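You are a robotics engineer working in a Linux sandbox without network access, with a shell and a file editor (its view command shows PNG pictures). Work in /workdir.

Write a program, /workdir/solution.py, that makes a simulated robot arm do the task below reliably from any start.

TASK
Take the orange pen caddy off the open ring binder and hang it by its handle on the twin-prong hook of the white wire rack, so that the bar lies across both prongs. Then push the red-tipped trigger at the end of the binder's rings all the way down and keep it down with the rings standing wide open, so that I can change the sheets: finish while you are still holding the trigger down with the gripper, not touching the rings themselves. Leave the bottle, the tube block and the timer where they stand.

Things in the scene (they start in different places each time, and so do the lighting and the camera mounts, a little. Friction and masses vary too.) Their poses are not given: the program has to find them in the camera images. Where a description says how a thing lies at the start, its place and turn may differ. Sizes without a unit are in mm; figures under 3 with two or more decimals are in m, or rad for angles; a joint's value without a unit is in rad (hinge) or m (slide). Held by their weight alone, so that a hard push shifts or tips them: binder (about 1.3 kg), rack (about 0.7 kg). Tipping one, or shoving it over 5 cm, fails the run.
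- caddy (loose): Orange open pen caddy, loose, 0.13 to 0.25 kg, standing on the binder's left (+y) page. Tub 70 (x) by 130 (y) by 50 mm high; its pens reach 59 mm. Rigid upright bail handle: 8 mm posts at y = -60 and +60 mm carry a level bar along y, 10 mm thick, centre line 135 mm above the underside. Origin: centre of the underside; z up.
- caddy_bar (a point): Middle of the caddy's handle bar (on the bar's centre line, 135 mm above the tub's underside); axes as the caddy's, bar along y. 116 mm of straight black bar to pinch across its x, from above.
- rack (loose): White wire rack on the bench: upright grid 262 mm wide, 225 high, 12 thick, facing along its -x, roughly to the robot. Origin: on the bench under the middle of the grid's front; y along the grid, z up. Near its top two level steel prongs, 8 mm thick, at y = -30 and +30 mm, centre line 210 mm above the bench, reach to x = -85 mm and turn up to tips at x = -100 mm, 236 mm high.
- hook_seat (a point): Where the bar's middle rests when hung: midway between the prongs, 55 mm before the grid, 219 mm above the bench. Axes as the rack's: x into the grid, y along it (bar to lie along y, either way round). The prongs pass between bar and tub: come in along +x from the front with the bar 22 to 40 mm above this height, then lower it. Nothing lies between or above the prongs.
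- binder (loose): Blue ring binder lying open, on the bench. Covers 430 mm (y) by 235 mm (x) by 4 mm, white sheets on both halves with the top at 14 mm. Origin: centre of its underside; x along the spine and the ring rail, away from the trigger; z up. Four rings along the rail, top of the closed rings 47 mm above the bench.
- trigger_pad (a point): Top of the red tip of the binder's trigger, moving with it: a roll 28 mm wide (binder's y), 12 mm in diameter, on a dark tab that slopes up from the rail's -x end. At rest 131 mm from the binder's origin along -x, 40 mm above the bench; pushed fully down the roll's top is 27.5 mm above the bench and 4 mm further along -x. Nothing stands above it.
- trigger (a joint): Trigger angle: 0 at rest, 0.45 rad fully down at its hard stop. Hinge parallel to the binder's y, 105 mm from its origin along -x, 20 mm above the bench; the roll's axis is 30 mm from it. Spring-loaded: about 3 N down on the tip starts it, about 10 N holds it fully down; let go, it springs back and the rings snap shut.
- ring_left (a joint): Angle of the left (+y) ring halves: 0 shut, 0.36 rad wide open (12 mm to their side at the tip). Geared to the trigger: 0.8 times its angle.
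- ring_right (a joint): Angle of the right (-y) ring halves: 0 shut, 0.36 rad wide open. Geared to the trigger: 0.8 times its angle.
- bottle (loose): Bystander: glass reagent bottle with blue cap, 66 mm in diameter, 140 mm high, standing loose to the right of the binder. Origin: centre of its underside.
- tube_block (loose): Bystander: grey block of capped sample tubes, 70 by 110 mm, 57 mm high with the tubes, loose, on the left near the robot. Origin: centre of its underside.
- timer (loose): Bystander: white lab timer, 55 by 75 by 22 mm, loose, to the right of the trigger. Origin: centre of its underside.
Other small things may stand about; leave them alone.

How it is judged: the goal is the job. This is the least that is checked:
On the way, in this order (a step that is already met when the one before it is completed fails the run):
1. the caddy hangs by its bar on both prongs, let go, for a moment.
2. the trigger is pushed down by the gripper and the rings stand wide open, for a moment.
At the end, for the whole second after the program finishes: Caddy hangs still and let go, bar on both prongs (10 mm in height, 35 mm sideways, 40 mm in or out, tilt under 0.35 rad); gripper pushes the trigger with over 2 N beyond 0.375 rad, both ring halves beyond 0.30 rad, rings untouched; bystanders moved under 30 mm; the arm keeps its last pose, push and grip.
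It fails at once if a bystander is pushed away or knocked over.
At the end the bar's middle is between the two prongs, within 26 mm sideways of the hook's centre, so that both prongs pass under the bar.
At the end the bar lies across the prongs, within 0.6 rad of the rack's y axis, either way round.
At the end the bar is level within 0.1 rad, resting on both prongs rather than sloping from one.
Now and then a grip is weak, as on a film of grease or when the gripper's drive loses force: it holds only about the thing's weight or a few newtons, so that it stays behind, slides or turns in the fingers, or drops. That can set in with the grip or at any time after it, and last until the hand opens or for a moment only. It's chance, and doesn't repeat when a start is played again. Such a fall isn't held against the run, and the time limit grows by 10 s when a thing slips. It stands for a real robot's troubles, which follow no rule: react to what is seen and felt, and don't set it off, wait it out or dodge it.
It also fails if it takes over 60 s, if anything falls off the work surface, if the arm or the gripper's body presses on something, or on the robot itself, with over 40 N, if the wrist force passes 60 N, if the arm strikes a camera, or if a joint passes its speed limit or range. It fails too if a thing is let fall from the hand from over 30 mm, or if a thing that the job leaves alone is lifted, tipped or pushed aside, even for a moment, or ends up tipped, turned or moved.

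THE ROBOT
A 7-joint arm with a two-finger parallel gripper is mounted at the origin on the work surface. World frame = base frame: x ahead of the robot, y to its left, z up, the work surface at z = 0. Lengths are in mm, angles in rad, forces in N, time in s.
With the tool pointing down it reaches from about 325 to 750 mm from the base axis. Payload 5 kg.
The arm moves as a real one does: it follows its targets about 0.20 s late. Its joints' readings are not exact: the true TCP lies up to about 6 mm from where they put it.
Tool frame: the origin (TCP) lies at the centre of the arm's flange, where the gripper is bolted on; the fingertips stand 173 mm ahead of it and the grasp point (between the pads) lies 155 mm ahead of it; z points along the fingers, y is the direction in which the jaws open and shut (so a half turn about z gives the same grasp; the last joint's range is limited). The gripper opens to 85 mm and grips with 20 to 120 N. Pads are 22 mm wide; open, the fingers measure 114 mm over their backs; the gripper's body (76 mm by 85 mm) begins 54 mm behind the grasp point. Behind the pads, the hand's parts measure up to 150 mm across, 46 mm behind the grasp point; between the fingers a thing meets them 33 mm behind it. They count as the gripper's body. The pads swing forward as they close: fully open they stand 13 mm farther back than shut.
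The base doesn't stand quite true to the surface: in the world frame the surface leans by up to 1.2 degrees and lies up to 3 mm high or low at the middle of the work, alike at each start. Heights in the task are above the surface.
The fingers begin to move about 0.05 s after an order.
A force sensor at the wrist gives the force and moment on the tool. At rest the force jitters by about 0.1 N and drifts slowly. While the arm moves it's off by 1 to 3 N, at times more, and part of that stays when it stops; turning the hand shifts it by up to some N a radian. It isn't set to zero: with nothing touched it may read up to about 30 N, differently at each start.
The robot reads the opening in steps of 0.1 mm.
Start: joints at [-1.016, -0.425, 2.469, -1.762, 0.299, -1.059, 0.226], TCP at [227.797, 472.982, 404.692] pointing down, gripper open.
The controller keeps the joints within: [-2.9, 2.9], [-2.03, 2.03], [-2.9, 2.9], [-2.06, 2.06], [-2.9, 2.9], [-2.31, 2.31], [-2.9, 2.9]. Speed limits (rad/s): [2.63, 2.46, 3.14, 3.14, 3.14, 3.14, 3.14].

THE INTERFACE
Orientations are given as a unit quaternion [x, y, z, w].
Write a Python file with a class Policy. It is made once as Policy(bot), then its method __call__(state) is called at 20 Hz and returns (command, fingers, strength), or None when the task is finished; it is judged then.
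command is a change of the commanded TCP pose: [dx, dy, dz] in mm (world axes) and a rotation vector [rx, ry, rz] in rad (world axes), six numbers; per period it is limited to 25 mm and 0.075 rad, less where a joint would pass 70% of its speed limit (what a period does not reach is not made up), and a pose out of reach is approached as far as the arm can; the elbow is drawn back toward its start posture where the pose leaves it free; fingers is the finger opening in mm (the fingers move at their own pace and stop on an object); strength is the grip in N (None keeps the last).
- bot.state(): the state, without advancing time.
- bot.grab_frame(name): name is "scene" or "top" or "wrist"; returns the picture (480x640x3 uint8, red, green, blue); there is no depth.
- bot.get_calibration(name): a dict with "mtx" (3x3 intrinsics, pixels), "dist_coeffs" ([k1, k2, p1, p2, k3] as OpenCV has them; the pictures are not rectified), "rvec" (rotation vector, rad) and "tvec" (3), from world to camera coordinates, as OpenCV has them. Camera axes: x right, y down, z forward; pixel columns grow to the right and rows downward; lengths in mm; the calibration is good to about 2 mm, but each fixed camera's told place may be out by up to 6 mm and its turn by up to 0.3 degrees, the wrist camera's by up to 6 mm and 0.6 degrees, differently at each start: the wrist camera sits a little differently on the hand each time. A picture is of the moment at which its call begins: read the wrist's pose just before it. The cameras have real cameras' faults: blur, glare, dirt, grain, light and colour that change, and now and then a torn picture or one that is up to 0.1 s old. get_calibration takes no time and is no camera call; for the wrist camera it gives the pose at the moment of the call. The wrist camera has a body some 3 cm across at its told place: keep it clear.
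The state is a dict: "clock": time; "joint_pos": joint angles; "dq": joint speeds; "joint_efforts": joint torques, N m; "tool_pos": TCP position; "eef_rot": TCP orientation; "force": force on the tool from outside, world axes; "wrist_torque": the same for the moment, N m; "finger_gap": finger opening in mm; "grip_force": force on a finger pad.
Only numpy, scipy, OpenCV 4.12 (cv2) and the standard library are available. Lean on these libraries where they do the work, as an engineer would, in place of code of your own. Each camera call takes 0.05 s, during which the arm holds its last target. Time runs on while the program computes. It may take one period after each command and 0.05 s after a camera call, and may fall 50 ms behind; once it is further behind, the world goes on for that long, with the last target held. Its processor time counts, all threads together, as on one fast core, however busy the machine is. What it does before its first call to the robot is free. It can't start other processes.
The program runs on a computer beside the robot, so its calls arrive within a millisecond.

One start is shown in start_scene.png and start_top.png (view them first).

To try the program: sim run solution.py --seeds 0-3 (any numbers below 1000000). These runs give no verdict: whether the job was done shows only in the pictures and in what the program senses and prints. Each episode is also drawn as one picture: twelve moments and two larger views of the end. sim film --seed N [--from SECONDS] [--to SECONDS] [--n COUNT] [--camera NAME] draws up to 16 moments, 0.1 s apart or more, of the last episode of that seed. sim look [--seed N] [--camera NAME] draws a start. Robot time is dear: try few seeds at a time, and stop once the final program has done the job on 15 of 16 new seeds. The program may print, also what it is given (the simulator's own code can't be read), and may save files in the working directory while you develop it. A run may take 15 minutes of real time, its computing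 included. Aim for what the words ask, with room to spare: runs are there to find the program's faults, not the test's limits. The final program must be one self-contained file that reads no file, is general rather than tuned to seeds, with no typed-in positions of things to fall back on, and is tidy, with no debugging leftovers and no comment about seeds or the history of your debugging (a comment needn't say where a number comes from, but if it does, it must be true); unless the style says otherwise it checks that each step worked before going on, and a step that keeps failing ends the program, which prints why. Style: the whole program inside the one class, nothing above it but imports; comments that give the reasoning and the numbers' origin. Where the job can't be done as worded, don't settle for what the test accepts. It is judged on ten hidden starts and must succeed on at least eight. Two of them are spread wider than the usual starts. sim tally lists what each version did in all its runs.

View /workdir/start_scene.png

View /workdir/start_top.png

```bash
cd /workdir; ls -la; sim --help; sim run --help; sim look --help; sim film --help; nproc; python3 -c "import cv2,scipy,numpy;print(cv2.__version__,scipy.__version__,numpy.__version__)"
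```

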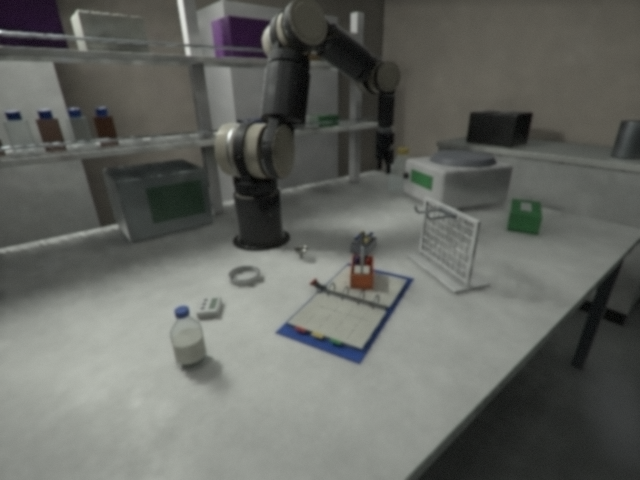

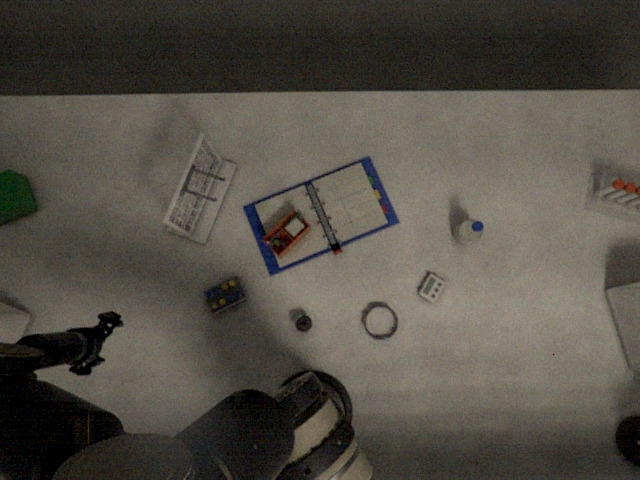

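```text
total 828
drwxr-xr-x  3 agent agent   4096 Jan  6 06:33 .
drwxr-xr-x 23 root  root    4096 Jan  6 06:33 ..
drwxr-xr-x  2 agent agent   4096 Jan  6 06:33 pics
-rw-r--r--  1 agent agent 337332 Jan  1  1970 start_scene.png
-rw-r--r--  1 agent agent 495592 Jan  1  1970 start_top.png
usage: sim [-h] {run,look,film,tally} ...

positional arguments:
  {run,look,film,tally}

options:
  -h, --help            show this help message and exit
usage: sim run [-h] [--seeds SEEDS] [--film] program

positional arguments:
  program

options:
  -h, --help     show this help message and exit
  --seeds SEEDS
  --film
usage: sim look [-h] [--seed SEED] [--camera CAMERA]

options:
  -h, --help       show this help message and exit
  --seed SEED
  --camera CAMERA
usage: sim film [-h] [--seed SEED] [--from START] [--to STOP] [--n N]
                [--camera CAMERA]

options:
  -h, --help       show this help message and exit
  --seed SEED
  --from START
  --to STOP
  --n N
  --camera CAMERA
4
4.12.0 1.16.1 2.3.5
```

```bash
cd /workdir; ls pics; for s in 1 2 3; do sim look --seed $s --camera top; done; sim look --seed 1 --camera wrist; sim look --seed 1; sim tally; ls pics
```

```text
picture: /workdir/pics/look_1.png
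picture: /workdir/pics/look_2.png
picture: /workdir/pics/look_3.png
picture: /workdir/pics/look_4.png
picture: /workdir/pics/look_5.png
no runs yet
look_1.png
look_2.png
look_3.png
look_4.png
look_5.png
```

View /workdir/pics/look_1.png

View /workdir/pics/look_2.png

View /workdir/pics/look_3.png

View /workdir/pics/look_4.png

View /workdir/pics/look_5.png

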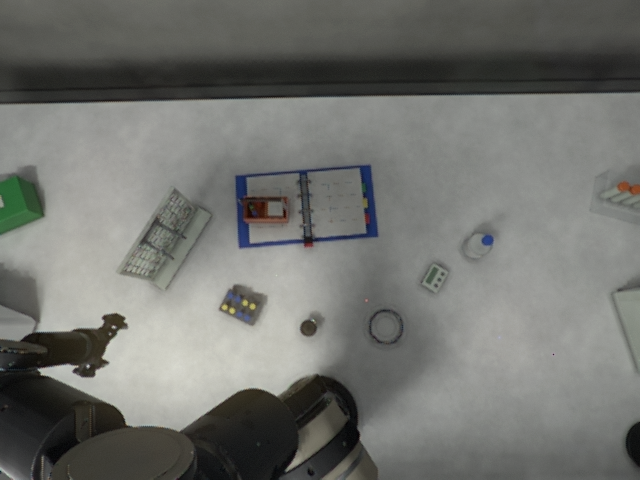

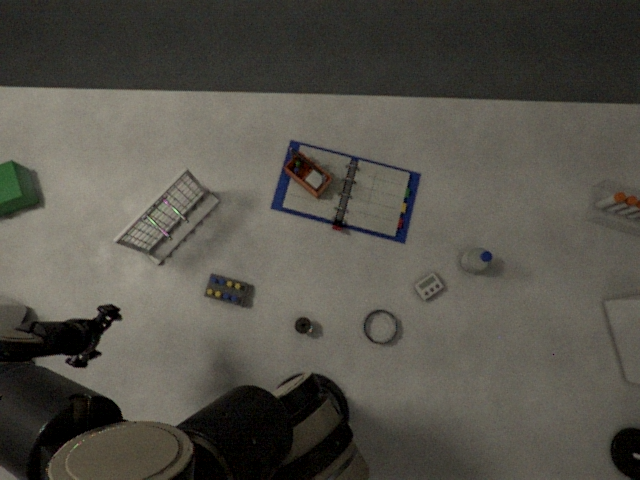

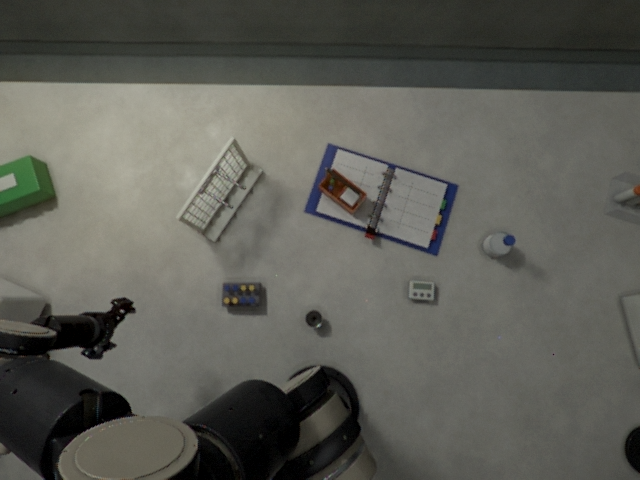

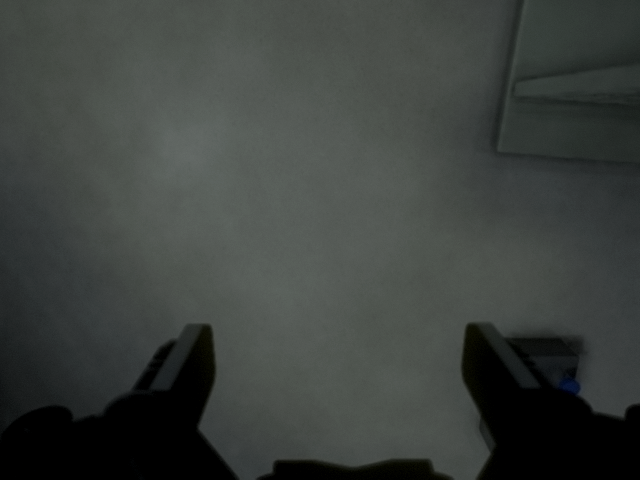

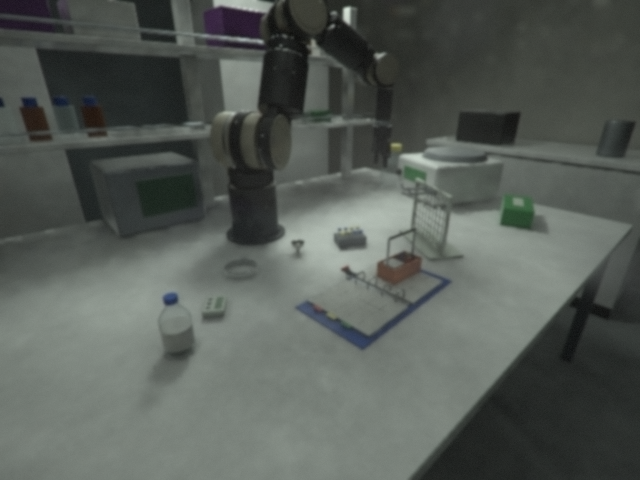

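```bash
cd /workdir; mkdir -p data; cat > probe0.py <<'E'
import numpy as np, cv2, pickle, time, glob
class Policy:
    def __init__(s, bot):
        s.bot=bot
    def __call__(s, st):
        np.set_printoptions(precision=3,suppress=True,linewidth=150)
        d={'st':st}
        for n in ['top','scene','wrist']:
            d[n+'_cal']=s.bot.get_calibration(n)
            d[n]=[s.bot.grab_frame(n) for _ in range(3 if n!='wrist' else 1)]
        k=len(glob.glob('/workdir/data/p0_*.pkl'))
        pickle.dump(d,open(f'/workdir/data/p0_{k}.pkl','wb'))
        if k<2:
            print(st)
            for n in ['top','scene','wrist']: print(n,d[n+'_cal'])
        return None
E
sim run probe0.py --seeds 0-1; ls data; sim tally
```

```text
seed 0: ran (1.65 s)
  peaks (forces smoothed over 0.04 s; joint_speed as a share of its limit): {'wrist_N': 0.05, 'joint_speed': 0.0}
  printed:
    {'clock': 0.0, 'joint_pos': array([-1.016, -0.425,  2.47 , -1.762,  0.299, -1.059,  0.226]), 'dq': array([-0.001, -0.   , -0.001,  0.001,  0.001,  0.001,  0.   ]), 'joint_efforts': array([  0.872,  54.092, -11.013,  27.282,  -1.421,   0.018,   0.012]), 'tool_pos': array([227.729, 472.999, 404.539]), 'eef_rot': array([ 0.847,  0.532, -0.   ,  0.   ]), 'force': array([  3.395,   6.337, -10.603]), 'wrist_torque': array([ 0.142, -0.195, -0.073]), 'grip_force': 0.0, 'finger_gap': 85.428}
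    top {'mtx': array([[431.4  ,   0.   , 329.147],
           [  0.   , 430.933, 240.1  ],
           [  0.   ,   0.   ,   1.   ]]), 'dist_coeffs': array([-0.055,  0.064,  0.   , -0.   , -0.021]), 'rvec': array([ 2.122, -2.136,  0.205]), 'tvec': array([ -48.287,  505.908, 1207.364])}
    scene {'mtx': array([[348.293,   0.   , 329.153],
           [  0.   , 348.293, 239.02 ],
           [  0.   ,   0.   ,   1.   ]]), 'dist_coeffs': array([0., 0., 0., 0., 0.]), 'rvec': array([ 1.878,  0.863, -0.532]), 'tvec': array([-284.183,  -41.371, 1416.757])}
    wrist {'mtx': array([[431.307,   0.   , 319.5  ],
           [  0.   , 433.867, 239.5  ],
           [  0.   ,   0.   ,   1.   ]]), 'dist_coeffs': array([-0.066,  0.06 ,  0.   ,  0.   ,  0.   ]), 'rvec': array([-2.775,  0.633,  0.096]), 'tvec': array([ 10.252, 463.611, 535.88 ])}
seed 1: ran (1.65 s)
  peaks (forces smoothed over 0.04 s; joint_speed as a share of its limit): {'wrist_N': 0.05, 'joint_speed': 0.0}
  printed:
    {'clock': 0.0, 'joint_pos': array([-1.016, -0.425,  2.47 , -1.762,  0.299, -1.059,  0.226]), 'dq': array([-0.001, -0.   ,  0.001,  0.002,  0.001,  0.   ,  0.   ]), 'joint_efforts': array([  0.874,  54.105, -11.006,  27.297,  -1.409,   0.024,   0.012]), 'tool_pos': array([227.73 , 472.999, 404.539]), 'eef_rot': array([ 0.847,  0.532, -0.   ,  0.   ]), 'force': array([ 0.892, -6.176, -2.738]), 'wrist_torque': array([-0.06 ,  0.016, -0.078]), 'grip_force': 0.0, 'finger_gap': 85.428}
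    top {'mtx': array([[431.4  ,   0.   , 329.147],
           [  0.   , 430.933, 240.1  ],
           [  0.   ,   0.   ,   1.   ]]), 'dist_coeffs': array([-0.055,  0.064,  0.   , -0.   , -0.021]), 'rvec': array([ 2.101, -2.143,  0.208]), 'tvec': array([ -26.45 ,  502.938, 1227.142])}
    scene {'mtx': array([[348.293,   0.   , 329.153],
           [  0.   , 348.293, 239.02 ],
           [  0.   ,   0.   ,   1.   ]]), 'dist_coeffs': array([0., 0., 0., 0., 0.]), 'rvec': array([ 1.848,  0.832, -0.527]), 'tvec': array([-297.635,  -28.97 , 1411.393])}
    wrist {'mtx': array([[431.307,   0.   , 319.5  ],
           [  0.   , 433.867, 239.5  ],
           [  0.   ,   0.   ,   1.   ]]), 'dist_coeffs': array([-0.066,  0.06 ,  0.   ,  0.   ,  0.   ]), 'rvec': array([-2.775,  0.633,  0.096]), 'tvec': array([ 10.249, 463.61 , 535.882])}
2 run
p0_0.pkl
p0_1.pkl
version 1, probe0.py: 2 runs, on seeds 0-1; peak wrist force 0 N, highest fall 0 mm, largest shift of a thing to be left alone 0 mm
The program as it stands hasn't run.
```

```bash
cd /workdir; cat > a.py <<'E'
import pickle,numpy as np,cv2
from scipy.spatial.transform import Rotation as R
np.set_printoptions(precision=3,suppress=True,linewidth=150)
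for k in range(2):
    d=pickle.load(open(f'data/p0_{k}.pkl','rb'))
    for n in ['top','scene','wrist']:
        c=d[n+'_cal'];Rm=cv2.Rodrigues(np.array(c['rvec']))[0];C=-Rm.T@c['tvec'];print(n,C,'axis',Rm[2])
    Rt=R.from_quat(d['st']['eef_rot']).as_matrix();print(Rt)
    print('cam in tool',Rt.T@(C-d['st']['tool_pos']));print(Rt.T@Rm.T)
ims=[]
for k in range(2):
    d=pickle.load(open(f'data/p0_{k}.pkl','rb'))
    im=np.mean(d['top'],0).astype(np.uint8)[110:300,100:420,::-1]
    ims.append(cv2.resize(im,None,fx=3.5,fy=3.5,interpolation=cv2.INTER_CUBIC))
cv2.imwrite('v.png',np.vstack(ims))
E
python3 a.py
```

View /workdir/v.png

```text
top [ 258.642  -30.302 1300.658] axis [ 0.191 -0.005 -0.982]
scene [1164.176 -652.827  547.694] axis [-0.678  0.614 -0.404]
wrist [251.625 546.798 374.041] axis [-0.128 -0.268 -0.955]
[[ 0.434  0.901  0.   ]
 [ 0.901 -0.434 -0.   ]
 [-0.     0.    -1.   ]]
cam in tool [ 76.87  -10.497  30.465]
[[ 0.    -0.955 -0.297]
 [ 1.     0.     0.   ]
 [-0.    -0.297  0.955]]
top [ 276.347  -40.992 1279.826] axis [ 0.183 -0.009 -0.983]
scene [1161.018 -631.198  585.918] axis [-0.679  0.589 -0.439]
wrist [251.623 546.799 374.039] axis [-0.128 -0.268 -0.955]
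[[ 0.434  0.901  0.   ]
 [ 0.901 -0.434 -0.   ]
 [-0.     0.    -1.   ]]
cam in tool [ 76.87  -10.5    30.466]
[[ 0.    -0.955 -0.297]
 [ 1.     0.     0.   ]
 [-0.    -0.297  0.955]]
```

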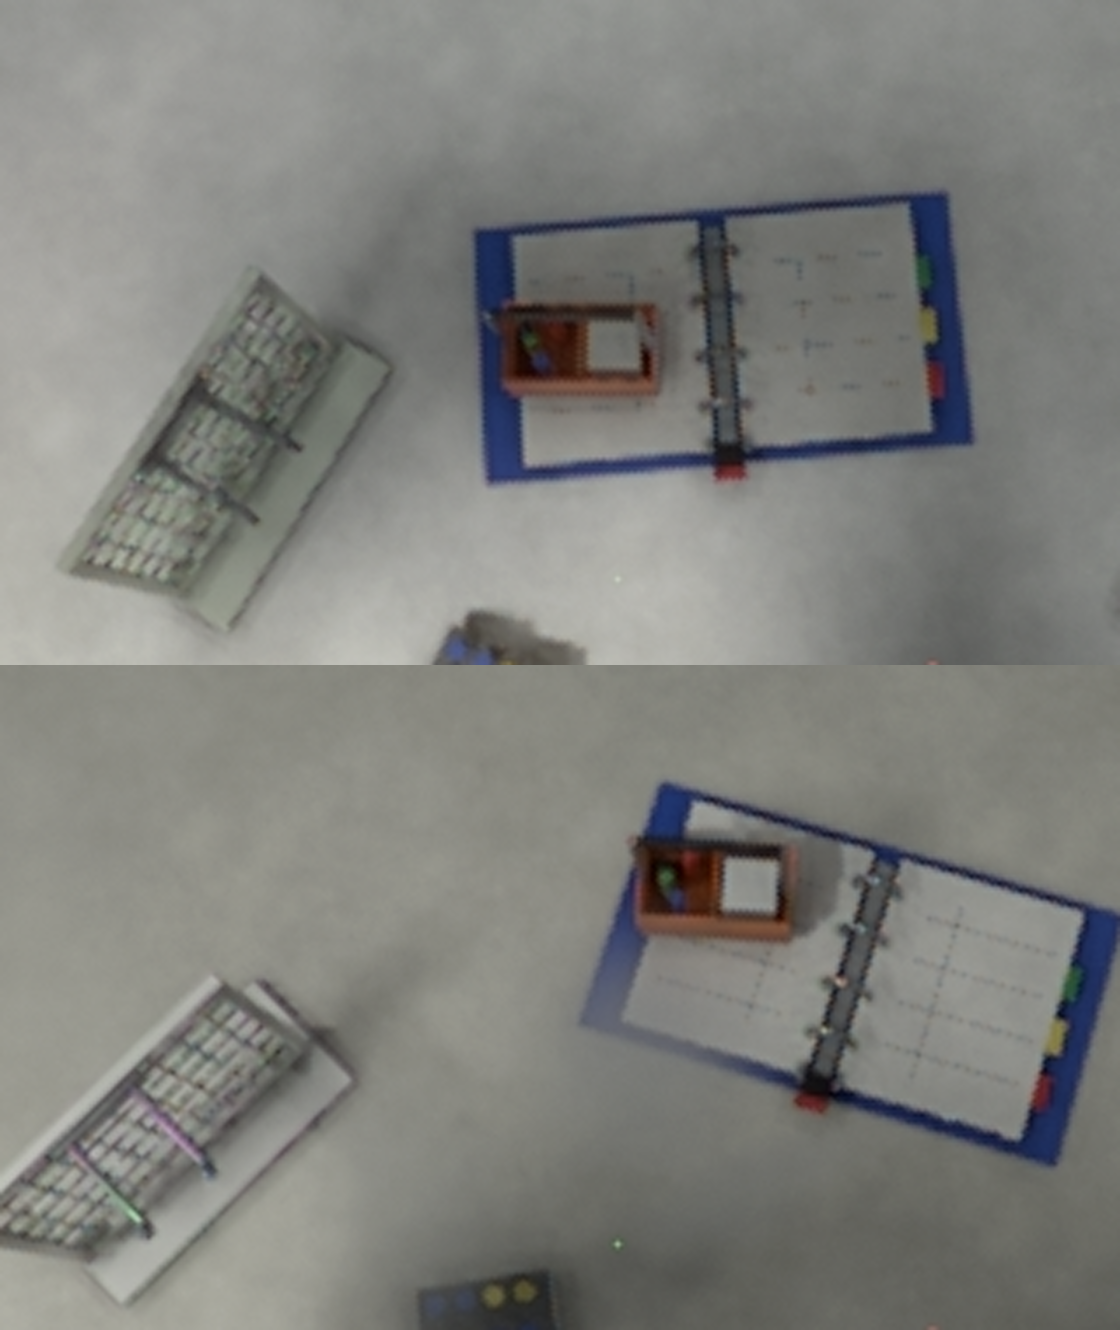

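```bash
cd /workdir; cat > probe1.py <<'E'
import numpy as np, cv2, pickle
from scipy.spatial.transform import Rotation as R
def down(y): 
    c,s=np.cos(y),np.sin(y); return np.array([[c,s,0],[s,-c,0],[0,0,-1.]])
def back(cal,uv,z):
    Rm=cv2.Rodrigues(np.array(cal['rvec']))[0];C=-Rm.T@cal['tvec']
    n=cv2.undistortPoints(np.float64(uv).reshape(-1,1,2),cal['mtx'],cal['dist_coeffs'])[:,0]
    d=np.c_[n,np.ones(len(n))]@Rm
    return C+d*((z-C[2])/d[:,2])[:,None]
class Policy:
    def __init__(s, bot):
        s.bot=bot; s.g=s.run(); s.log=[]; s.shots=[]; s.f=85
    def __call__(s, st):
        s.st=st; s.log.append(st)
        return next(s.g,None)
    def shot(s,n,tag):
        st=s.bot.state();c=s.bot.get_calibration(n);im=s.bot.grab_frame(n)
        s.shots.append(dict(tag=tag,cam=n,st=st,cal=c,im=im));return im,c
    def move(s,p,yaw,v=300):
        p=np.array(p,float);p0=s.p.copy();y0=s.yaw
        T=max(1.5*np.linalg.norm(p-p0)/v,1.5*abs(yaw-y0)/1.3,.4);n=int(T/.05)+1
        for i in range(1,n+1):
            t=i/n;t=t*t*(3-2*t);q=p0+(p-p0)*t;y=y0+(yaw-y0)*t
            c=np.r_[q-s.p,0,0,y-s.yaw];s.p=q;s.yaw=y
            s.st['cmd']=np.r_[q,y]
            yield c,s.f,None
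        for i in range(10): yield np.zeros(6),s.f,None
        Rt=R.from_quat(s.st['eef_rot']).as_matrix()
        print(round(s.st['clock'],2),p.round(),round(yaw,2),(s.st['tool_pos']-p).round(2),R.from_matrix(Rt@down(yaw).T).as_rotvec().round(3),s.st['joint_pos'].round(2),s.st['force'].round(1))
    def run(s):
        s.p=s.st['tool_pos'].copy();Rt=R.from_quat(s.st['eef_rot']).as_matrix();s.yaw=np.arctan2(Rt[1,0],Rt[0,0])
        for i in range(3): im,c=s.shot('top','start')
        s.shot('scene','start');s.shot('wrist','start')
        key=int(abs(c['tvec'][0]*1000))
        im=cv2.GaussianBlur(im,(0,0),1).astype(float)
        r,g,b=im.transpose(2,0,1)
        def blob(m,z,k):
            m=cv2.morphologyEx(m.astype(np.uint8),cv2.MORPH_CLOSE,np.ones((k,k)))
            n,l,stt,_=cv2.connectedComponentsWithStats(m[:,100:550].copy());i=1+np.argmax(stt[1:,4]);v,u=np.nonzero(l==i)
            P=back(c,np.c_[u+100,v],z)[:,:2];(x,y),(w,h),a=cv2.minAreaRect(np.float32(P))
            a=np.radians(a+(90 if w>h else 0));a=(a+np.pi/2)%np.pi-np.pi/2
            print(x,y,w,h,a);return np.array([x,y]),a
        cp,ca=blob((r>1.5*g)&(r>1.7*b)&(r>40),50,3)
        bp,ba=blob((b>1.3*r)&(b>1.2*g)&(b>30),4,15)
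        yield from s.move([430,400,560],1.0);s.shot('wrist','rack_a')
        yield from s.move([480,370,500],2.4);s.shot('wrist','rack_b');s.shot('top','rack_b')
        yield from s.move([400,260,500],2.4);s.shot('wrist','rack_c')
        yield from s.move([*cp,450],ca+np.pi/2);s.shot('wrist','caddy_a')
        yield from s.move([*cp,360],ca+np.pi/2);s.shot('wrist','caddy_b')
        tp=bp-131*np.array([np.cos(ba),np.sin(ba)])
        yield from s.move([*tp,380],ba);s.shot('wrist','trig_a')
        s.f=0
        yield from s.move([*tp,245],ba);s.shot('wrist','trig_b')
        pickle.dump((s.shots,s.log),open(f'/workdir/data/p1_{key}.pkl','wb'));print(key)
E
sim run probe1.py --seeds 2-4; ls data
```

```text
seed 2: ran (14.3 s)
  peaks (forces smoothed over 0.04 s; joint_speed as a share of its limit): {'wrist_N': 1.41, 'joint_speed': 0.6}
  printed:
    714.6619262695312 18.219764709472656 139.51937866210938 76.80851745605469 -0.6643293289248193
    649.2329711914062 -222.352294921875 188.75390625 233.75689697265625 1.328109247716755
    2.1 [430. 400. 560.] 1.0 [-1.05  0.57  0.78] [0.002 0.001 0.003] [-1.55 -0.51  2.46 -1.16  0.32 -1.57 -0.03] [-0.2 -2.7 -9.3]
    4.3 [480. 370. 500.] 2.4 [-0.14  0.25  0.35] [ 0. -0.  0.] [-1.78 -0.53  2.72 -1.22  0.21 -1.43 -1.44] [-0.2 -1.6 -8.9]
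    5.6 [400. 260. 500.] 2.4 [ 0.45  1.53 -3.1 ] [-0.013 -0.001 -0.002] [-1.52 -0.08  2.65 -1.77  0.03 -1.31 -1.28] [-0.5 -1.3 -9.4]
    8.15 [715.  18. 450.] 0.91 [-0.37  1.21  3.09] [ 0.002 -0.004  0.002] [-2.56 -0.96  2.53 -0.69  0.49 -1.58 -0.7 ] [-0.3 -2.6 -8.7]
    9.2 [715.  18. 360.] 0.91 [0.21 0.2  1.67] [ 0.001 -0.002  0.001] [-2.54 -0.98  2.61 -0.91  0.45 -1.34 -0.72] [-0.4 -2.7 -9.2]
    11.7 [ 618. -350.  380.] 1.33 [-13.03  24.3   -4.04] [-0.016 -0.007 -0.013] [-2.9  -1.13  2.04 -1.02  0.94 -1.43 -1.95] [-0.1 -2.5 -9.2]
    12.95 [ 618. -350.  245.] 1.33 [-12.13  24.85  -0.29] [-0.015 -0.014 -0.012] [-2.88 -1.28  2.13 -1.16  1.04 -1.2  -2.03] [-0.1 -2.5 -9. ]
    60387
seed 3: ran (14.25 s)
  peaks (forces smoothed over 0.04 s; joint_speed as a share of its limit): {'wrist_N': 1.5, 'joint_speed': 0.62}
  printed:
    635.0477905273438 -59.1881103515625 127.37787628173828 69.42658996582031 -0.6175845267863398
    590.5716552734375 -300.001220703125 187.0441131591797 236.04635620117188 1.2597010282700536
    2.1 [430. 400. 560.] 1.0 [-1.05  0.57  0.77] [0.002 0.001 0.003] [-1.55 -0.51  2.46 -1.16  0.32 -1.57 -0.03] [ 2.9 -0.3 -0.2]
    4.3 [480. 370. 500.] 2.4 [-0.15  0.26  0.35] [ 0. -0.  0.] [-1.78 -0.53  2.72 -1.22  0.21 -1.43 -1.44] [2.2 0.2 0.3]
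    5.6 [400. 260. 500.] 2.4 [ 0.45  1.53 -3.1 ] [-0.013 -0.001 -0.002] [-1.52 -0.08  2.65 -1.77  0.03 -1.31 -1.28] [ 2.4  0.1 -0.1]
    8.15 [635. -59. 450.] 0.95 [-0.28  1.55  1.81] [ 0.002 -0.002  0.003] [-2.47 -0.73  2.46 -1.18  0.44 -1.37 -0.93] [ 2.9 -0.2  0.1]
    9.2 [635. -59. 360.] 0.95 [0.24 0.01 2.44] [ 0.002 -0.004 -0.   ] [-2.5  -0.78  2.56 -1.33  0.44 -1.15 -0.93] [ 2.8 -0.2  0.1]
    11.65 [ 550. -425.  380.] 1.26 [-20.71  55.93  -4.6 ] [-0.039 -0.012 -0.017] [-2.9  -1.06  2.02 -1.25  0.92 -1.33 -2.06] [ 2.7  0.1 -0. ]
    12.9 [ 550. -425.  245.] 1.26 [-19.79  56.85   0.14] [-0.038 -0.023 -0.017] [-2.9  -1.33  1.96 -1.35  1.23 -1.21 -2.25] [3.  0.2 0.1]
    35585
seed 4: ran (19.2 s)
  peaks (forces smoothed over 0.04 s; joint_speed as a share of its limit): {'wrist_N': 6.85, 'joint_speed': 0.74}
  printed:
    1326.5560302734375 -233.62548828125 15.450309753417969 1054.9964599609375 0.00703768198021093
    649.5958862304688 -0.16051483154296875 69.2817153930664 233.3808135986328 1.4230063326298215
    2.1 [430. 400. 560.] 1.0 [-1.05  0.57  0.77] [0.002 0.001 0.003] [-1.55 -0.51  2.46 -1.16  0.32 -1.57 -0.03] [-7.5 -0.6 -2.1]
    4.3 [480. 370. 500.] 2.4 [-0.15  0.25  0.35] [ 0. -0.  0.] [-1.78 -0.53  2.72 -1.22  0.21 -1.43 -1.44] [-5.8 -1.4 -2.5]
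    5.6 [400. 260. 500.] 2.4 [ 0.45  1.53 -3.1 ] [-0.013 -0.001 -0.002] [-1.52 -0.08  2.65 -1.77  0.03 -1.31 -1.28] [-5.8 -0.7 -2.7]
    11.45 [1327. -234.  450.] 1.58 [-479.94   93.33 -128.23] [-0.186 -0.305  0.056] [-2.9  -1.33  2.86 -0.25  0.03 -1.31 -1.43] [-7.2 -0.5 -2.2]
    12.5 [1327. -234.  360.] 1.58 [-479.53   93.06 -125.89] [-0.186 -0.308  0.056] [-2.86 -1.36  2.8  -0.46  0.1  -1.06 -1.42] [-7.1 -1.  -2.1]
    16.6 [ 630. -130.  380.] 1.42 [-264.61  -28.58  -73.4 ] [-0.256 -0.059 -0.206] [-2.74 -2.03  0.79 -2.06  1.7  -2.18 -2.63] [-7.2 -0.5 -2. ]
    17.85 [ 630. -130.  245.] 1.42 [-220.52  -44.49  -49.86] [-0.244 -0.02  -0.213] [-2.45 -2.03  1.38 -2.06  1.83 -1.71 -2.5 ] [-7.4 -0.3 -1.8]
    36511
seed 2 drawn, picture: /workdir/pics/film_5_2.png
seed 3 drawn, picture: /workdir/pics/film_5_3.png
seed 4 drawn, picture: /workdir/pics/film_5_4.png
3 run
p0_0.pkl
p0_1.pkl
p1_35585.pkl
p1_36511.pkl
p1_60387.pkl
```

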